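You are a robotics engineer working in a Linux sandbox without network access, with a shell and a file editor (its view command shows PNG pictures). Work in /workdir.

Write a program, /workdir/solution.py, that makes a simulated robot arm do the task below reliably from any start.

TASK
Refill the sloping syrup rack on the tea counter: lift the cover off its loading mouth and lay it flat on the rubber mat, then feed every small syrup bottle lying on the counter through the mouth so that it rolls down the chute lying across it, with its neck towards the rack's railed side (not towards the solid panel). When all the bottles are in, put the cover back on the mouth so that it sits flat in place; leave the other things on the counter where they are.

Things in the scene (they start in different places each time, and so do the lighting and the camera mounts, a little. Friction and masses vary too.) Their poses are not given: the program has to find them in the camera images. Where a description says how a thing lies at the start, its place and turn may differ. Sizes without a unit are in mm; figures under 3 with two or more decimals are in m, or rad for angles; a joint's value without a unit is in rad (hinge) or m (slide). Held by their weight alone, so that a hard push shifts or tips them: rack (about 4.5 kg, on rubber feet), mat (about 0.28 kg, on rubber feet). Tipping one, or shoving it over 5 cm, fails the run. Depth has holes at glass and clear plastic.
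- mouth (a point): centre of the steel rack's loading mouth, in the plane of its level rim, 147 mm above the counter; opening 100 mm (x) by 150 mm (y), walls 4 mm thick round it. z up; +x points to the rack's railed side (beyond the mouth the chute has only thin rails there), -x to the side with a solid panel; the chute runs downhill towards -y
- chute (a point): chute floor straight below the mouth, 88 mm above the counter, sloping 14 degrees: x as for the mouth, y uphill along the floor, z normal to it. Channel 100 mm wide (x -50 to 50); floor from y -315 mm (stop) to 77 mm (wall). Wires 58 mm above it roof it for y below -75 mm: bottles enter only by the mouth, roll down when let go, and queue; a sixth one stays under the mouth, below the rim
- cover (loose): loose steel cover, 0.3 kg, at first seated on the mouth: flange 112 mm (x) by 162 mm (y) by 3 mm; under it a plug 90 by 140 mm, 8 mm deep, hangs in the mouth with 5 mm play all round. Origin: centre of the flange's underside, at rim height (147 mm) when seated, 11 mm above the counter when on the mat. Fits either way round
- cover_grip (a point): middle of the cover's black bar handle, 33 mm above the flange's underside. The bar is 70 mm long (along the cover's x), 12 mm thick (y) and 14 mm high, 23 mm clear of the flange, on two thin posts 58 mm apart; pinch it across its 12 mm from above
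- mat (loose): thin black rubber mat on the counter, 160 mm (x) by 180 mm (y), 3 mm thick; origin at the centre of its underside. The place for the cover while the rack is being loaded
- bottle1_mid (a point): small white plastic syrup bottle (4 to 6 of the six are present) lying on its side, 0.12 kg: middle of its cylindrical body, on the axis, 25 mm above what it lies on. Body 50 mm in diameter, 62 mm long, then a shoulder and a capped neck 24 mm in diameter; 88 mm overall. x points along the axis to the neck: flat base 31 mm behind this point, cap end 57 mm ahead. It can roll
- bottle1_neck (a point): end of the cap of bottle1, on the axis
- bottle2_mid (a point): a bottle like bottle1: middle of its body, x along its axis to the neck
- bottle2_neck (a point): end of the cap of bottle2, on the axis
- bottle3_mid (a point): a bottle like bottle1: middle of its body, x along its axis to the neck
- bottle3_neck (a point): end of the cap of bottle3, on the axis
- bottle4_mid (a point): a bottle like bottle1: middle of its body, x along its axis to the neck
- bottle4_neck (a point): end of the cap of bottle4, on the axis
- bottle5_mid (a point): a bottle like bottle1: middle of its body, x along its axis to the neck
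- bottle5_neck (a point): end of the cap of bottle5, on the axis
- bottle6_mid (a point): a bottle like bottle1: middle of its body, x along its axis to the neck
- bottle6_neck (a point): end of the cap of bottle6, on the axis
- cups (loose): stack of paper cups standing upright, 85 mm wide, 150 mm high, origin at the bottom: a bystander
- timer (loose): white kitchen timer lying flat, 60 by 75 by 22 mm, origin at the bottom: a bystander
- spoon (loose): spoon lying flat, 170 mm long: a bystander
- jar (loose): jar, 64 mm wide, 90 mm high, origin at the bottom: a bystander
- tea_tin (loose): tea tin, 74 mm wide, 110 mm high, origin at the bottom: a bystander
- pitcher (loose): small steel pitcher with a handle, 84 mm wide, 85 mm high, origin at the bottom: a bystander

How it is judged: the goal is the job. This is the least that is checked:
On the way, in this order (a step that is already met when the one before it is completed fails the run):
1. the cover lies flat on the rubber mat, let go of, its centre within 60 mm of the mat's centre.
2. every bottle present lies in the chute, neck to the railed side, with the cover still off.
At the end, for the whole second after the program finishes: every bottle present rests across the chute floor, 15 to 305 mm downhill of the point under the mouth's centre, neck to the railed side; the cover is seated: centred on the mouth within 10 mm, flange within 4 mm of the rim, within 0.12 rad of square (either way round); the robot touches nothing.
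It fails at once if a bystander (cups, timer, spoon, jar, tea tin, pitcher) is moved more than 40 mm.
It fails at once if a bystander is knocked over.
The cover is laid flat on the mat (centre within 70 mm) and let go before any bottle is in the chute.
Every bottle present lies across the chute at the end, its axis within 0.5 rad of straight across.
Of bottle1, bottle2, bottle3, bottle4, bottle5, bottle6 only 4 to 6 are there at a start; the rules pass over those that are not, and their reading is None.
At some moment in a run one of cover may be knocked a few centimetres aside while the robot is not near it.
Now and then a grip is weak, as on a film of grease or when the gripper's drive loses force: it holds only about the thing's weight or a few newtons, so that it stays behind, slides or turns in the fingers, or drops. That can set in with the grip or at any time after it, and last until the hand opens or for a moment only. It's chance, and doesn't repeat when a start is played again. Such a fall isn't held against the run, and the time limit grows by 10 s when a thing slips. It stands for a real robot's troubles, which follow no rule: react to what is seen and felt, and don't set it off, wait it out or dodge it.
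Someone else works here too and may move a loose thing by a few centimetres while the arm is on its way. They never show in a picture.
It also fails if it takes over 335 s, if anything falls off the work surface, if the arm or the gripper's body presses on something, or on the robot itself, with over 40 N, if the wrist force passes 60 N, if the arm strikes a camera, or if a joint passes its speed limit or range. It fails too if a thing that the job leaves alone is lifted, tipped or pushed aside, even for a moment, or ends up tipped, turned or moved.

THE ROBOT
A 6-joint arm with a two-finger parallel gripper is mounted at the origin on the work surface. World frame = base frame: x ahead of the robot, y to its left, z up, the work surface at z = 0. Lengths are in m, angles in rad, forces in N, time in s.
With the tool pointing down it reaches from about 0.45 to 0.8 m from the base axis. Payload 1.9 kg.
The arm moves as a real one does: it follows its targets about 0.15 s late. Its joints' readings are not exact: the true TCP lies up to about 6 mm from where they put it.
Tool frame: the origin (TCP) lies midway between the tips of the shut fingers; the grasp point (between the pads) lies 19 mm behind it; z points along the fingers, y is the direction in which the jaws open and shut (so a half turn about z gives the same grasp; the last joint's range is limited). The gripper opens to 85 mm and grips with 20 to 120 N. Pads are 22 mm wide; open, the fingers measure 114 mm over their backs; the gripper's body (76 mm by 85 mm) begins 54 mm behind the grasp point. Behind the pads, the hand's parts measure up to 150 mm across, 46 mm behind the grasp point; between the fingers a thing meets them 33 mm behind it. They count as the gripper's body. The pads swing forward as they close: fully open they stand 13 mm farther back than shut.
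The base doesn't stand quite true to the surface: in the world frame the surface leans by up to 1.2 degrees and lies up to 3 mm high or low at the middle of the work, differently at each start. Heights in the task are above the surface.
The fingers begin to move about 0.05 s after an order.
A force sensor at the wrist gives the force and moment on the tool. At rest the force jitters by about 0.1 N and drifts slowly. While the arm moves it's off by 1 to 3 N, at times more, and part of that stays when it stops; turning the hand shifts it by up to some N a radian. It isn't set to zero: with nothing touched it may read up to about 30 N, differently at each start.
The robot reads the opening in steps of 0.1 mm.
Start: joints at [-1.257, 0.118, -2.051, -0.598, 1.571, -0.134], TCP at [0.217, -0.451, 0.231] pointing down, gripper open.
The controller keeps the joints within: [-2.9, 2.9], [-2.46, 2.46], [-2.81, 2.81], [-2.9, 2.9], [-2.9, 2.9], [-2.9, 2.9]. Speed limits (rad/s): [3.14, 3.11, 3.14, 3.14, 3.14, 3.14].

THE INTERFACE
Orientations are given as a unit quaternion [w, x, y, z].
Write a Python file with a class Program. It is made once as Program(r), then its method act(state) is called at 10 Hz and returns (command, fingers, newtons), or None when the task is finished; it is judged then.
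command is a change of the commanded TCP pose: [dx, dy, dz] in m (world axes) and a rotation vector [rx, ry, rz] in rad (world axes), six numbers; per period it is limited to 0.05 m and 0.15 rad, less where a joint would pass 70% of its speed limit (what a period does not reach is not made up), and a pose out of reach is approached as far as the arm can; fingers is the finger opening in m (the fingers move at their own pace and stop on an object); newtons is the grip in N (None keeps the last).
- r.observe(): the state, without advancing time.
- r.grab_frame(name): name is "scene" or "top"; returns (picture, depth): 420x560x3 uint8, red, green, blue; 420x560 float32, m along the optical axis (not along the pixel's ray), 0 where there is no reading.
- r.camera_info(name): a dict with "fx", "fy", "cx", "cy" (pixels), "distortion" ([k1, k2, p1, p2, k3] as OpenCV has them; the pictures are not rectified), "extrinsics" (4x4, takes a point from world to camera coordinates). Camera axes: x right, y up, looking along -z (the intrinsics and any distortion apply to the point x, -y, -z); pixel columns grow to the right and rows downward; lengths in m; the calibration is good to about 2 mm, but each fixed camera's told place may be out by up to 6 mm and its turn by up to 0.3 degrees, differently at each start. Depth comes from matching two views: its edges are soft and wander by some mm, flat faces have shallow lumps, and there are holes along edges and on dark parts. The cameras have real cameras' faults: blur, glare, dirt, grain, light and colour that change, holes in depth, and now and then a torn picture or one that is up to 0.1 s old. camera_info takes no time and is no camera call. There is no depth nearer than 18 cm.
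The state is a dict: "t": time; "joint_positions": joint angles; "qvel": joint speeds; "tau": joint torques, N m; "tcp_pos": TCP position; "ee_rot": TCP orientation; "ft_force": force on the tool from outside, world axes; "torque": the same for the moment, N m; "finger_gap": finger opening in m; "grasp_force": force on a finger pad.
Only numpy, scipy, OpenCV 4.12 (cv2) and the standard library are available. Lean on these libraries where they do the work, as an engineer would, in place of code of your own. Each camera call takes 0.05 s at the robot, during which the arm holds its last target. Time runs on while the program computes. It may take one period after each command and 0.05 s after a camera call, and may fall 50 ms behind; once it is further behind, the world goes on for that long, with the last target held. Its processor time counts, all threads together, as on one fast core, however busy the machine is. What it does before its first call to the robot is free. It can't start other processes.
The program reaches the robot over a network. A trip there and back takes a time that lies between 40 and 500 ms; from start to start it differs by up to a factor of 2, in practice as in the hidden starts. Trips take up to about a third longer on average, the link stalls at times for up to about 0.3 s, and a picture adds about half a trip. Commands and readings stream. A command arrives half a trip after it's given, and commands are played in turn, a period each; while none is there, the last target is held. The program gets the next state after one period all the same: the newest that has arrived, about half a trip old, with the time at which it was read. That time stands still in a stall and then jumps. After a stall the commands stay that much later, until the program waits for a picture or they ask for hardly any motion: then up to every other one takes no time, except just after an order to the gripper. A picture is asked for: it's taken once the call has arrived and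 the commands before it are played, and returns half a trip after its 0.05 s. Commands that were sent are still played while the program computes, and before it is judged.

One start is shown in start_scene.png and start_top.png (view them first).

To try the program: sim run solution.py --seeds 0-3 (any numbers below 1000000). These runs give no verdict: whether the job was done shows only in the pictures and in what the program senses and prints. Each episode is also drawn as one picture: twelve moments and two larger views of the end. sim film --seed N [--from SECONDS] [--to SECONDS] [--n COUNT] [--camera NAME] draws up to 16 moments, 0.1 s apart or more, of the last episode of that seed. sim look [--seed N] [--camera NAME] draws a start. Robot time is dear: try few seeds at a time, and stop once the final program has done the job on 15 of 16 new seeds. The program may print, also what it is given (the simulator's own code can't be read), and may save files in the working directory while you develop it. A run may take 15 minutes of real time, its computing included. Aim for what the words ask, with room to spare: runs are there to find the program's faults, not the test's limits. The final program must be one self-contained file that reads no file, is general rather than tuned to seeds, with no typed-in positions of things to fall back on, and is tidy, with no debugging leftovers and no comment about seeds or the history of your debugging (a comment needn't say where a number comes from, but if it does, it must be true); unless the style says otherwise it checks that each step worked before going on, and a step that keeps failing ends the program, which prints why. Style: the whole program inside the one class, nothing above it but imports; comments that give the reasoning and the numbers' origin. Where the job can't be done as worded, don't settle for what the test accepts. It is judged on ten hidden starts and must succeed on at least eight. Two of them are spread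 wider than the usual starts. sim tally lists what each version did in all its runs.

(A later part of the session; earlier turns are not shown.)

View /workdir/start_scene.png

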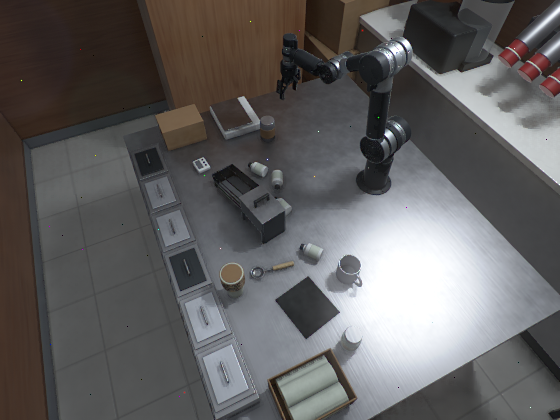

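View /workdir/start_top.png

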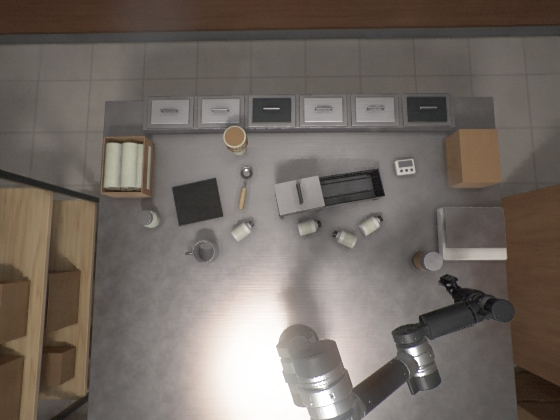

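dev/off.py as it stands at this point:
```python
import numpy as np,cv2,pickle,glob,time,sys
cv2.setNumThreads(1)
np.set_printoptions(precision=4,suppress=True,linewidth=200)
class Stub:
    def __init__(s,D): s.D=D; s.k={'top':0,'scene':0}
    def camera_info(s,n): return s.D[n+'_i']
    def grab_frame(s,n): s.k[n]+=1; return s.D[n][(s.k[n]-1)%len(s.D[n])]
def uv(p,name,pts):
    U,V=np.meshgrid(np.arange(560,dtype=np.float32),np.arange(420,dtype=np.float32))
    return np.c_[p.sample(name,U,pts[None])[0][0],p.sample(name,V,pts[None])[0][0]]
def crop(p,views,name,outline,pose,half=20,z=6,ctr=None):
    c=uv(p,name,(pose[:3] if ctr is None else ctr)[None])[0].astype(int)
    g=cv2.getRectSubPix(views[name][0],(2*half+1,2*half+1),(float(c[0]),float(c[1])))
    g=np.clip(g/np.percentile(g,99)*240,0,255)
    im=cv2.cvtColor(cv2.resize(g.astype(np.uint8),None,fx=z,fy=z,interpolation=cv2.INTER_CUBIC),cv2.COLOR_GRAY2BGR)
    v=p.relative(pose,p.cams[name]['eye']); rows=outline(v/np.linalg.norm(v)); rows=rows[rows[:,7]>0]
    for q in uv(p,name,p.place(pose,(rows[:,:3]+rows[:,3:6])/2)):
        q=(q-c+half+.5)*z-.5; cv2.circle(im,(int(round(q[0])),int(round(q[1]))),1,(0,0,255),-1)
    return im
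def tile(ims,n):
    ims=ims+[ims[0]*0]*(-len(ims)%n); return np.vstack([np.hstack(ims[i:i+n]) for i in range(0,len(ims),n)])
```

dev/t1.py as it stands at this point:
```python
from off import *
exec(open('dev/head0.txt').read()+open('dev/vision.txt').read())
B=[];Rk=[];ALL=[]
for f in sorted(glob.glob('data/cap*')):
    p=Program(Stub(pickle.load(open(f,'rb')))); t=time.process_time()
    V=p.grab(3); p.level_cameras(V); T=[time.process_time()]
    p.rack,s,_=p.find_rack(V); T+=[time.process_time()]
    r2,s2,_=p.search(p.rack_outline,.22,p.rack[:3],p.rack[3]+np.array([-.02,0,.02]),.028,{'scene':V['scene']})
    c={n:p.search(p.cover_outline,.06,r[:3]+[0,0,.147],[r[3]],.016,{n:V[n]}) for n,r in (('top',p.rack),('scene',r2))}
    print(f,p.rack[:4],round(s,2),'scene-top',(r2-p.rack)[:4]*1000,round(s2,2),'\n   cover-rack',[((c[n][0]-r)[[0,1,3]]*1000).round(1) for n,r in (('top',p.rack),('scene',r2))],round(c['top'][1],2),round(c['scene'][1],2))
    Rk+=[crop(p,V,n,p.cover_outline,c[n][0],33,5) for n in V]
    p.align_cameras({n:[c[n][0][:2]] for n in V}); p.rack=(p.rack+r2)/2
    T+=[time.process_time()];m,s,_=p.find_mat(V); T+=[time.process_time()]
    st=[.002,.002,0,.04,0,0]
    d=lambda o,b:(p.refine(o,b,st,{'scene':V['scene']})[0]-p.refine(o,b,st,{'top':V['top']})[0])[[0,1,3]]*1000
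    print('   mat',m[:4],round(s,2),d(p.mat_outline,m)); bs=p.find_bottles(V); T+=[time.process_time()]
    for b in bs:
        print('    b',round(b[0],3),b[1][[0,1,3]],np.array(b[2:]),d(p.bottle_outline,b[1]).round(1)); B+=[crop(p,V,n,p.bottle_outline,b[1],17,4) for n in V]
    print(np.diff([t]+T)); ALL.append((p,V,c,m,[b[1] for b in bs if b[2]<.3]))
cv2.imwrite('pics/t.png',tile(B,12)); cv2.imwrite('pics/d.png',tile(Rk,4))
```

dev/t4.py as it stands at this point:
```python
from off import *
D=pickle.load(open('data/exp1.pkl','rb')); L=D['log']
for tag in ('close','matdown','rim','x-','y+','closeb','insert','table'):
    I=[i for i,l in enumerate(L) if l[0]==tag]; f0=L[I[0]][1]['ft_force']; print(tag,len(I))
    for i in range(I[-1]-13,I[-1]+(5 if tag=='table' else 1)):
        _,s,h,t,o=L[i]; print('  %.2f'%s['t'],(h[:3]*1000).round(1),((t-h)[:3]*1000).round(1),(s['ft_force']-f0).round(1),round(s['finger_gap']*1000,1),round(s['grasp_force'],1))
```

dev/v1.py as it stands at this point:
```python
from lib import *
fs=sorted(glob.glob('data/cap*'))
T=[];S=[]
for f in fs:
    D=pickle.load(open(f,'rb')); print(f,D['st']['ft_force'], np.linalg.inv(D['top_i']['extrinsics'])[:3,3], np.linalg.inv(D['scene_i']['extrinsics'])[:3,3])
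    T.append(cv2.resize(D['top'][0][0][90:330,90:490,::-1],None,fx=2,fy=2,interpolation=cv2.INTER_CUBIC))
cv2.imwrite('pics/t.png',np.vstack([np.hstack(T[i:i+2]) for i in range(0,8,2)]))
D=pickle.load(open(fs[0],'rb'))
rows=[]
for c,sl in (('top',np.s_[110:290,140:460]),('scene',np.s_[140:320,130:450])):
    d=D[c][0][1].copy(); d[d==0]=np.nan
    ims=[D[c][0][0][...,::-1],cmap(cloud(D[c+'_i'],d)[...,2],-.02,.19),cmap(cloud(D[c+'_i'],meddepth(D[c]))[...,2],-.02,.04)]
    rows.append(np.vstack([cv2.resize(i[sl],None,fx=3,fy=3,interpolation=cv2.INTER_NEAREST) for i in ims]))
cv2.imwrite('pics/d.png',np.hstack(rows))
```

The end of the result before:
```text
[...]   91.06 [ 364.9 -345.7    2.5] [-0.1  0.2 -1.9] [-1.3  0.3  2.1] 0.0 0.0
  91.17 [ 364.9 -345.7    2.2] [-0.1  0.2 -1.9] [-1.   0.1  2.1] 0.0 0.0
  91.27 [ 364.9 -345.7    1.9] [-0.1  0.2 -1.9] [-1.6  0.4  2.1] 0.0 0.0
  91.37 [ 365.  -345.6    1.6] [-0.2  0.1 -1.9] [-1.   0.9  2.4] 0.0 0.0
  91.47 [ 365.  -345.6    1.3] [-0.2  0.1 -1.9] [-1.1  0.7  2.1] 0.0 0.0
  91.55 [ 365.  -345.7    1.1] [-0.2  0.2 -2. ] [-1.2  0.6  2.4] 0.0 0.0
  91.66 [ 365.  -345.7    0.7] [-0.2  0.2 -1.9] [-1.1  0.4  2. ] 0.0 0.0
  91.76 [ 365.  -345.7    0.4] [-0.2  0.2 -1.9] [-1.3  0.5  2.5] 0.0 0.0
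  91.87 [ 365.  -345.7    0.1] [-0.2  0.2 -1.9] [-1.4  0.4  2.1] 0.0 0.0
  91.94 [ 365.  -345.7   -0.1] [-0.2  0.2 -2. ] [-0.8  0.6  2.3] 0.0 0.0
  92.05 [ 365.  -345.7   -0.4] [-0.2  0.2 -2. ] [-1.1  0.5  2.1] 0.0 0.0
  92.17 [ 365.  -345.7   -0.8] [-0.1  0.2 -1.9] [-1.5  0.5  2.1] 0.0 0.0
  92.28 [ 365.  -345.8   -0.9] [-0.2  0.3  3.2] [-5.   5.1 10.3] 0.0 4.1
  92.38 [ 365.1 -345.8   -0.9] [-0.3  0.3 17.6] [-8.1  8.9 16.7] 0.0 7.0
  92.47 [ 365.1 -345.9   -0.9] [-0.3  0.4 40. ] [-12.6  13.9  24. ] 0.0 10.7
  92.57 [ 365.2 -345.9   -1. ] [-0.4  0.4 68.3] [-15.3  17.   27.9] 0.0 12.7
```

```bash
cd /workdir; cat > dev/t4.py <<'E'
from off import *
exec(open('dev/head0.txt').read()+open('dev/vision.txt').read())
D=pickle.load(open('data/exp1.pkl','rb')); L=D['log']
p=Program(Stub(pickle.load(open('data/cap05_3205.pkl','rb')))); p.cams=D['cams']; p.rack=D['rack']; print(p.rack)
for tag,a,b in (('x-',-9,6),('x+',-12,6),('y-',-10,1),('lift',-24,1),('carry',-25,1)):
    I=[i for i,l in enumerate(L) if l[0]==tag]; f0=L[I[0]][1]['ft_force']; print(tag,len(I))
    for i in range(I[-1]+a,I[-1]+b,1 if len(tag)<3 else 2):
        _,s,h,t,o=L[i]; print('  %.2f'%s['t'],(p.relative(p.rack,h[:3])*1000).round(1),((t-h)[:3]*1000).round(1),(s['ft_force']-f0).round(1),s['torque'].round(2),round(s['finger_gap']*1000,1),round(s['grasp_force'],1))
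ims=[]
for tag,h,V in D['shots']:
    print(tag,p.refine(p.rack_outline,p.rack,[.002,.002,0,.009,0,0],V))
    ims+=[crop(p,V,n,p.bottle_outline if 'cover' not in tag else p.cover_outline,h+([0,0,.0115,0,0,0] if 'cover' not in tag else [0,0,-.02,0,0,0]),32,5) for n in V]
cv2.imwrite('pics/t.png',tile(ims,6))
E
python3 dev/t4.py
```

View /workdir/pics/t.png

```text
[0.6019 0.0242 0.     0.0375 0.     0.    ]
x- 39
  32.65 [-34.7  -0.1 132.5] [-2.3  0.  -0.5] [-0.2  0.6 -0.3] [-0.19 -0.05 -0.11] 0.0 0.0
  32.74 [-35.1  -0.2 132.5] [-2.4  0.1 -0.5] [-0.5  0.4 -0.5] [-0.2  -0.04 -0.11] 0.0 0.0
  32.84 [-35.6  -0.3 132.5] [-2.4  0.2 -0.5] [ 0.5  0.5 -0.8] [-0.12 -0.19 -0.12] 0.0 0.4
  32.95 [-36.   -0.2 132.6] [-2.5  0.1 -0.6] [ 5.3 -0.  -4.6] [-0.28 -1.1  -0.14] 0.0 2.7
  33.04 [-36.3  -0.3 132.6] [-2.2  0.2 -0.6] [ 7.3  1.  -6.2] [-0.12 -1.51 -0.16] 0.0 3.7
  33.15 [-36.8  -0.3 132.6] [-1.7  0.3 -0.6] [ 7.3  0.2 -5.6] [-0.21 -1.51 -0.14] 0.0 3.7
  33.24 [-37.3  -0.4 132.6] [-1.2  0.3 -0.6] [ 7.3  0.2 -5.9] [-0.23 -1.51 -0.13] 0.0 3.7
  33.34 [-37.8  -0.4 132.6] [-0.8  0.4 -0.6] [ 7.6  0.2 -5.7] [-0.27 -1.52 -0.14] 0.0 3.7
  33.43 [-38.   -0.4 132.6] [-0.5  0.4 -0.6] [ 7.8  0.1 -5.7] [-0.26 -1.52 -0.14] 0.0 3.7
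  33.53 [-38.1  -0.5 132.6] [-0.4  0.4 -0.6] [ 7.5  0.3 -5.7] [-0.26 -1.52 -0.15] 0.0 3.7
  33.65 [-38.1  -0.4 132.6] [ 3.8  0.6 -0.6] [ 7.5  0.2 -5.9] [-0.27 -1.54 -0.14] 0.0 3.8
  33.74 [-38.1  -0.5 132.6] [15.4  1.  -0.6] [ 7.5  0.2 -5.8] [-0.27 -1.54 -0.14] 0.0 3.8
  33.85 [-38.1  -0.5 132.6] [31.3  1.6 -0.6] [ 7.6 -0.1 -5.7] [-0.26 -1.55 -0.14] 0.0 3.8
  33.94 [-38.1  -0.5 132.6] [47.2  2.2 -0.6] [ 7.6  0.2 -5.7] [-0.26 -1.53 -0.14] 0.0 3.8
  34.05 [-36.7  -0.6 133.5] [57.4  2.8 -1.5] [-1.7  0.4 -1. ] [-0.19  0.02 -0.1 ] 0.0 0.0
x+ 53
  38.22 [ 37.6  -0.2 132.5] [ 2.4  0.3 -0.5] [ 0.1  0.8 -0.7] [-0.19 -0.05 -0.1 ] 0.0 0.0
  38.34 [ 38.3  -0.2 132.5] [ 2.2  0.3 -0.5] [-0.1  0.5 -1.2] [-0.2  -0.05 -0.11] 0.0 0.0
  38.41 [ 38.6  -0.3 132.5] [ 2.4  0.3 -0.5] [ 0.1  0.5 -0.7] [-0.2  -0.04 -0.1 ] 0.0 0.0
  38.55 [ 39.3  -0.2 132.5] [ 2.2  0.3 -0.5] [ 0.2  0.3 -1.2] [-0.2  -0.05 -0.1 ] 0.0 0.0
  38.65 [ 39.8  -0.2 132.5] [ 2.2  0.3 -0.5] [ 0.3  0.4 -0.8] [-0.2  -0.05 -0.12] 0.0 0.0
  38.75 [ 40.3  -0.2 132.5] [ 2.2  0.3 -0.5] [ 0.5  0.4 -0.8] [-0.2  -0.06 -0.11] 0.0 0.0
  38.85 [ 40.7  -0.3 132.4] [ 2.3  0.3 -0.4] [-3.7  0.2  1.4] [-0.24  0.63 -0.12] 0.0 1.8
  38.94 [ 41.   -0.3 132.4] [ 2.   0.3 -0.4] [-7.1  0.   2.4] [-0.29  1.24 -0.1 ] 0.0 3.5
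  39.03 [ 41.3  -0.3 132.3] [ 1.7  0.3 -0.3] [-9.4 -0.1  4.3] [-0.31  1.7  -0.1 ] 0.0 4.8
  39.15 [ 41.8  -0.3 132.3] [ 1.2  0.4 -0.3] [-9.4  0.2  4.5] [-0.3   1.72 -0.1 ] 0.0 4.9
  39.24 [ 42.2  -0.4 132.3] [ 0.8  0.4 -0.3] [-9.7 -0.2  4.2] [-0.33  1.7  -0.1 ] 0.0 4.8
  39.32 [ 42.4  -0.4 132.3] [ 0.5  0.4 -0.3] [-9.6 -0.2  4.2] [-0.33  1.72 -0.11] 0.0 4.8
  39.45 [ 42.5  -0.4 132.3] [ 0.4  0.4 -0.3] [-9.6 -0.1  4.1] [-0.33  1.74 -0.11] 0.0 4.9
  39.54 [ 42.5  -0.4 132.3] [-3.8  4.6 -0.3] [-9.9 -0.2  4.4] [-0.32  1.73 -0.1 ] 0.0 4.9
  39.62 [ 42.5  -0.4 132.3] [-15.   15.4  -0.3] [-9.9 -0.4  4.2] [-0.32  1.74 -0.11] 0.0 4.9
  39.72 [ 42.5  -0.4 132.3] [-28.8  28.8  -0.3] [-9.8 -0.1  4.3] [-0.33  1.75 -0.11] 0.0 4.9
  39.84 [ 42.5  -0.4 132.3] [-39.9  39.6  -0.3] [-9.5 -1.4  4.2] [-0.5   1.74 -0.11] 0.0 4.9
  39.95 [ 41.2   1.1 131.4] [-42.8  42.3   0.6] [ 0.5 -0.   0.3] [-0.24 -0.1  -0.11] 0.0 0.0
y- 63
  50.74 [  0.1 -64.8 132.5] [ 0.  -2.2 -0.5] [0.2 0.9 1.4] [-0.2  -0.04 -0.11] 0.0 0.0
  50.84 [  0.1 -65.3 132.5] [ 0.  -2.2 -0.5] [-0.   0.8  1.4] [-0.21 -0.04 -0.11] 0.0 0.0
  50.95 [  0.1 -65.8 132.5] [ 0.  -2.2 -0.5] [0.1 2.2 1.1] [ 0.05 -0.05 -0.1 ] -0.0 0.6
  51.05 [  0.1 -66.  132.4] [ 0.  -2.5 -0.4] [0.4 4.2 1.5] [ 0.39 -0.03 -0.1 ] -0.0 1.4
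  51.15 [  0.1 -66.1 132.4] [ 0.  -2.9 -0.4] [-0.2  6.2  1.7] [ 0.79  0.02 -0.1 ] -0.0 2.5
  51.25 [  0.1 -66.2 132.4] [ 0.  -2.8 -0.4] [-0.5  8.1  2.2] [ 1.07  0.11 -0.1 ] -0.0 3.3
  51.35 [  0.1 -66.3 132.4] [-0.  -2.7 -0.4] [-1.   9.1  2.5] [ 1.29  0.2  -0.11] -0.0 4.0
  51.45 [  0.1 -66.4 132.4] [-0.  -2.6 -0.4] [-1.6 10.4  2.6] [ 1.52  0.29 -0.1 ] -0.0 4.6
  51.52 [  0.1 -66.4 132.4] [-0.1 -2.6 -0.4] [-1.7 10.9  3.2] [ 1.67  0.34 -0.09] -0.0 5.0
  51.65 [  0.2 -66.5 132.3] [-0.1 -2.5 -0.3] [-2.  11.7  3.6] [ 1.77  0.41 -0.09] -0.0 5.3
  51.75 [  0.2 -66.5 132.3] [-0.1 -2.5 -0.3] [-2.1 11.5  3.9] [ 1.77  0.41 -0.1 ] -0.0 5.3
lift 12
  10.72 [  1.6  -2.7 166.5] [-0.2  0.2 -0.5] [ 0.6 -0.  -5.6] [-0.1   0.01 -0.09] 11.4 23.7
  10.92 [  1.6  -2.7 166.5] [-0.2  0.2 -0.5] [ 0.7  0.1 -5.8] [-0.1   0.01 -0.1 ] 11.4 23.7
  11.11 [  1.6  -2.7 166.5] [-0.2  0.2 -0.5] [ 0.7 -0.4 -6. ] [-0.1   0.01 -0.1 ] 11.4 23.7
  11.32 [  1.6  -2.7 166.6] [-0.2  0.2 -0.6] [-0.1 -0.1  0. ] [-0.03  0.12 -0.1 ] 10.4 63.4
  11.37 [  1.6  -2.7 166.6] [-0.2  0.2 -0.6] [-0.1 -0.1 -0. ] [-0.03  0.12 -0.1 ] 10.4 63.4
  11.72 [  1.6  -2.7 166.6] [-0.2  0.2 -0.6] [-0.1 -0.3 -0.3] [-0.03  0.13 -0.1 ] 10.4 63.4
  11.90 [  1.6  -2.7 166.6] [-0.2  0.2 -0.6] [-0.   0.3  0. ] [-0.03  0.12 -0.1 ] 10.4 63.4
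  12.09 [  1.6  -2.7 166.6] [-0.2  0.2  4.5] [ 0.1 -0.   0.2] [-0.03  0.12 -0.1 ] 10.4 63.4
  12.32 [  1.6  -2.7 166.6] [-0.2  0.2 17.6] [ 0.1  0.  -0. ] [-0.03  0.11 -0.1 ] 10.4 63.4
  12.53 [ -0.1  -2.5 166.8] [ 1.5  0.  32.2] [ 1.3  0.  -8.9] [-0.03 -0.25 -0.14] 10.4 62.3
  12.72 [  0.2  -2.3 180.3] [ 1.2 -0.2 28.4] [ 0.8  0.4 -9.9] [-0.2  -0.06 -0.1 ] 10.4 62.0
  12.92 [  1.4  -2.2 196.9] [ 0.  -0.4 13.1] [ 0.1  1.1 -9.5] [-0.19 -0.04 -0.11] 10.4 62.0
  13.12 [  1.6  -2.  208. ] [-0.2 -0.6  2. ] [ 0.7  0.3 -9.6] [-0.2  -0.04 -0.1 ] 10.4 62.0
carry 21
  12.72 [  0.2  -2.3 180.3] [ 1.2 -0.2 28.4] [ 0.1 -0.3  0.3] [-0.2  -0.06 -0.1 ] 10.4 62.0
  12.92 [  1.4  -2.2 196.9] [ 0.  -0.4 13.1] [-0.6  0.4  0.7] [-0.19 -0.04 -0.11] 10.4 62.0
  13.12 [  1.6  -2.  208. ] [-0.2 -0.6  2. ] [ 0.  -0.4  0.6] [-0.2  -0.04 -0.1 ] 10.4 62.0
  13.95 [  1.6  -2.1 210.7] [ 4.2 20.2 -0.7] [-0.1 -0.4 -0.2] [-0.2  -0.03 -0.11] 9.9 64.1
  14.14 [  1.7  -2.5 210.9] [12.1 78.7 -0.9] [ 0.1 -0.2 -0.2] [-0.2  -0.02 -0.11] 9.9 64.1
  14.35 [  7.6  16.2 213.9] [  8.9 142.   -3.9] [ 0.6 -2.1 -0.5] [-0.31 -0.02 -0.12] 9.9 64.2
  14.55 [ 16.4  64.1 213.4] [ -7.4 178.   -3.4] [ 0.8  0.3 -1.6] [-0.34 -0.04 -0.12] 9.9 64.2
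  14.75 [ 22.9 141.3 213.5] [-25.2 162.6  -3.5] [-1.  -0.4 -0.1] [-0.23 -0.08 -0.11] 9.9 64.2
  14.95 [ 18.8 225.8 213.4] [-24.7 101.   -3.4] [ 0.6 -0.5  2.5] [-0.13 -0.07 -0.12] 9.9 64.2
  15.15 [  7.6 292.4 213.3] [-11.   34.8 -23. ] [ 0.6  1.8 -0. ] [-0.07 -0.01 -0.11] 9.9 64.2
  15.35 [ -0.1 322.8 212.4] [ -2.2   4.7 -71.9] [-0.   0.2  1.4] [-0.08 -0.04 -0.1 ] 9.9 64.2
  15.53 [  0.5 326.6 203.2] [  -2.6    0.9 -119.2] [-0.5 -0.3  1.1] [-0.18 -0.07 -0.12] 9.9 64.2
  15.75 [  0.6 326.6 158.6] [  -2.7    0.8 -111.5] [ 2.1 -1.8 -0.4] [-0.2  -0.02 -0.11] 9.9 64.2
hovercover (array([0.6021, 0.024 , 0.    , 0.0387, 0.    , 0.    ]), np.float64(0.3509456580493716), np.float64(0.9387755153061225))
heldcover (array([0.6031, 0.0235, 0.    , 0.033 , 0.    , 0.    ]), np.float64(0.3666917468931759), np.float64(0.9081632704081632))
hoverbottle (array([0.6019, 0.0242, 0.    , 0.0375, 0.    , 0.    ]), np.float64(0.3761699607903835), np.float64(1.0000000051020408))
held (array([0.6019, 0.0242, 0.    , 0.0375, 0.    , 0.    ]), np.float64(0.3751027565399259), np.float64(1.0000000051020408))
heldroll (array([0.6019, 0.0242, 0.    , 0.0375, 0.    , 0.    ]), np.float64(0.3761467681081627), np.float64(1.0000000051020408))
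heldpitch (array([0.6019, 0.0242, 0.    , 0.0375, 0.    , 0.    ]), np.float64(0.37228127529362565), np.float64(1.0000000051020408))
heldmouth (array([0.6019, 0.0242, 0.    , 0.0375, 0.    , 0.    ]), np.float64(0.3579829718595152), np.float64(0.9591836785714286))
heldmouthroll (array([0.6001, 0.0245, 0.    , 0.0465, 0.    , 0.    ]), np.float64(0.3581873420752401), np.float64(0.8520408214285714))
after (array([0.6049, 0.022 , 0.    , 0.024 , 0.    , 0.    ]), np.float64(0.31797486170065986), np.float64(0.954081637755102))
park (array([0.6039, 0.0217, 0.    , 0.0275, 0.    , 0.    ]), np.float64(0.3239210130939992), np.float64(1.0000000051020408))
```

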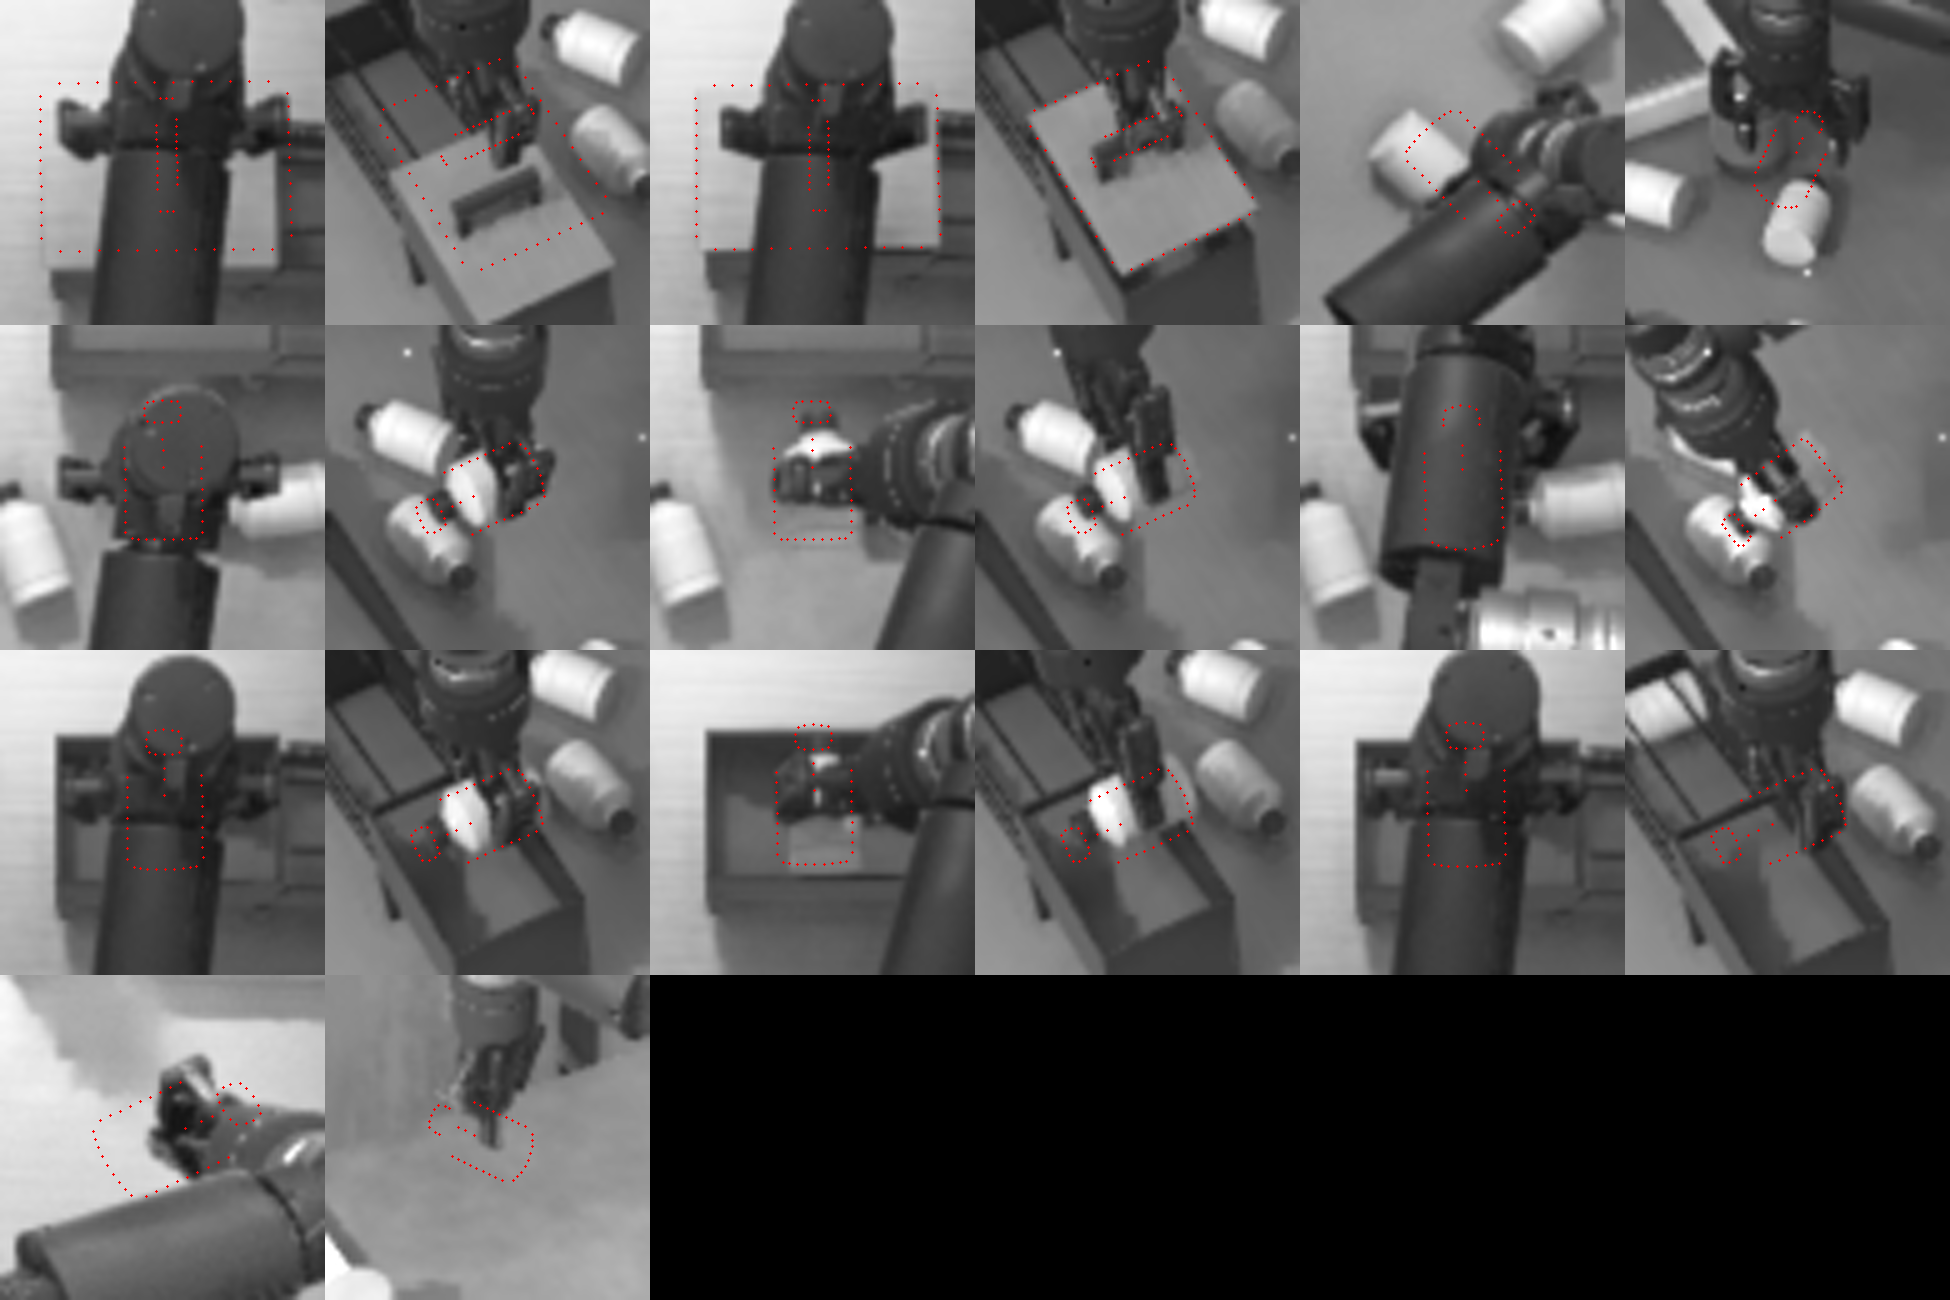

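```bash
cd /workdir; cat > dev/t5.py <<'E'
from off import *
exec(open('dev/head0.txt').read()+open('dev/vision.txt').read())
D=pickle.load(open('data/exp1.pkl','rb')); L=D['log']
Q=np.array([l[1]['joint_positions'] for l in L]); P=np.array([l[1]['tcp_pos'] for l in L]); Z=Rotation.from_quat([np.roll(l[1]['ee_rot'],-1) for l in L]).apply([0,0,1])
def loc(v): return np.c_[v[:,0]*np.cos(Q[:,0])+v[:,1]*np.sin(Q[:,0]),-v[:,0]*np.sin(Q[:,0])+v[:,1]*np.cos(Q[:,0]),v[:,2]]
p=loc(P);z=loc(Z)
print(Q.min(0),Q.max(0))
for s3,s4 in ((-1,1),(-1,-1),(1,1)):
    a=Q[:,1]; b=a+s3*Q[:,2]; c=b+s4*Q[:,3]
    w=p[:,0]+1j*p[:,2]; A=np.c_[np.ones(len(a)),np.exp(-1j*a),np.exp(-1j*b),np.exp(-1j*c),z[:,0]+1j*z[:,2]]
    x=np.linalg.lstsq(A,w,rcond=None)[0]; print(s3,s4,x,abs(A@x-w).max())
print(np.linalg.lstsq(np.c_[np.ones(len(z)),z[:,1]],p[:,1],rcond=None)[:2])
p=Program(Stub(pickle.load(open('data/cap05_3205.pkl','rb')))); p.cams=D['cams']; p.rack=D['rack']
def held(view):
    r=p.bottle_outline(view); m=(r[:,0]+r[:,3])/2; r[(abs(m)<.016)&(abs(r[:,0]-r[:,3])<.02),7]=0; r[(abs(r[:,0]-r[:,3])>.02)&(r[:,3]<.01),3]=.028; return r
ims=[]
for tag,h,V in D['shots'][3:8]:
    nom=np.r_[p.place(h,[0,0,.0125]),h[3],h[4],0]+[-.0035,.0038,.0037,0,0,0]
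    res=[]
    for pitch in np.arange(-1.5,1.51,.15):
        pose=nom+[0,0,0,0,pitch,0]; g=p.grid([.003,0,.003,0,0,0],[10,0,5,0,0,0]); tr=pose+np.c_[p.turn(nom).apply(g[:,:3]),g[:,3:]]
        v,sh=p.scores(held,pose,tr,V); res.append((round(v.max(),2),round(pitch,2),(g[v.argmax()][[0,2]]*1000).tolist(),round(sh,2)))
    print(tag,str(sorted(res)[::-1][:5]).replace('np.float64',''))
    r=p.refine(held,nom,[.002,.002,.002,0,.04,0],V); print('   ',(r[0]-nom)*1000,r[1:])
    ims+=[crop(p,V,n,held,r[0],25,6) for n in V]
cv2.imwrite('pics/t.png',tile(ims,6))
E
python3 dev/t5.py
```

View /workdir/pics/t.png

```text
[-1.2619  0.0682 -2.2944 -1.4869  1.5347 -0.4097] [ 0.437   0.8977 -1.4298 -0.096   2.0199  1.4412]
-1 1 [ 0.    +0.2636j  0.    +0.3571j  0.    +0.2902j -0.    +0.2138j  0.2236-0.j    ] 6.938893903907228e-16
-1 -1 [ 0.0214+0.234j  -0.0012+0.3555j  0.0107+0.2848j -0.006 -0.0035j  0.1928+0.2002j] 0.016509045789613163
1 1 [0.0606+0.2704j 0.4972+0.1707j 0.1468+0.2265j 0.0048-0.0242j 0.2345+0.1775j] 0.05824173584746437
(array([0.0668, 0.2236]), array([0.]))
held [((0.52), (0.15), [-3.0, 15.0], (0.57)), ((0.52), (-0.0), [-3.0, 9.000000000000002], (0.59)), ((0.49), (0.3), [-6.0, 15.0], (0.56)), ((0.49), (-0.15), [-3.0, 3.0], (0.61)), ((0.47), (0.6), [-6.0, 15.0], (0.55))]
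    [-4.5   0.    7.26  0.    5.2   0.  ] (np.float64(0.522525848631992), np.float64(0.5941176588235294))
heldroll [((0.44), (0.15), [-3.0, 15.0], (0.95)), ((0.43), (-0.0), [-3.0, 9.000000000000002], (0.96)), ((0.43), (-0.15), [-3.0, 3.0], (0.96)), ((0.42), (-0.3), [-3.0, -3.0], (0.96)), ((0.39), (-0.45), [0.0, -15.0], (0.95))]
    [-4.5  -1.74  8.98  0.   39.2   0.  ] (np.float64(0.4554373192362973), np.float64(0.9647058941176471))
heldpitch [((0.46), (0.15), [-6.0, 12.0], (0.57)), ((0.46), (-0.0), [-6.0, 6.0], (0.57)), ((0.43), (0.3), [-3.0, 15.0], (0.57)), ((0.43), (-0.15), [-6.0, 3.0], (0.52)), ((0.39), (-0.3), [-3.0, -6.0], (0.51))]
    [-5.76 -5.5   2.24  0.   45.2   0.  ] (np.float64(0.45733569279865305), np.float64(0.625806464516129))
heldmouth [((0.52), (0.15), [-6.0, 15.0], (0.52)), ((0.52), (-0.0), [-6.0, 9.000000000000002], (0.51)), ((0.52), (-0.15), [-3.0, 3.0], (0.5)), ((0.51), (0.3), [-6.0, 15.0], (0.5)), ((0.49), (-0.3), [-3.0, 0.0], (0.5))]
    [-7.   -4.5   2.76  0.   15.2   0.  ] (np.float64(0.5302610699260791), np.float64(0.5117647176470588))
heldmouthroll [((0.46), (-0.0), [-3.0, 12.0], (0.96)), ((0.44), (0.15), [-3.0, 15.0], (0.96)), ((0.44), (-0.15), [-3.0, 6.0], (0.96)), ((0.44), (-0.3), [-3.0, 0.0], (0.98)), ((0.42), (-0.45), [0.0, -6.0], (0.98))]
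    [ -4.5  -2.    8.    0.  -30.    0. ] (np.float64(0.46009907142001466), np.float64(0.9588235411764705))
```

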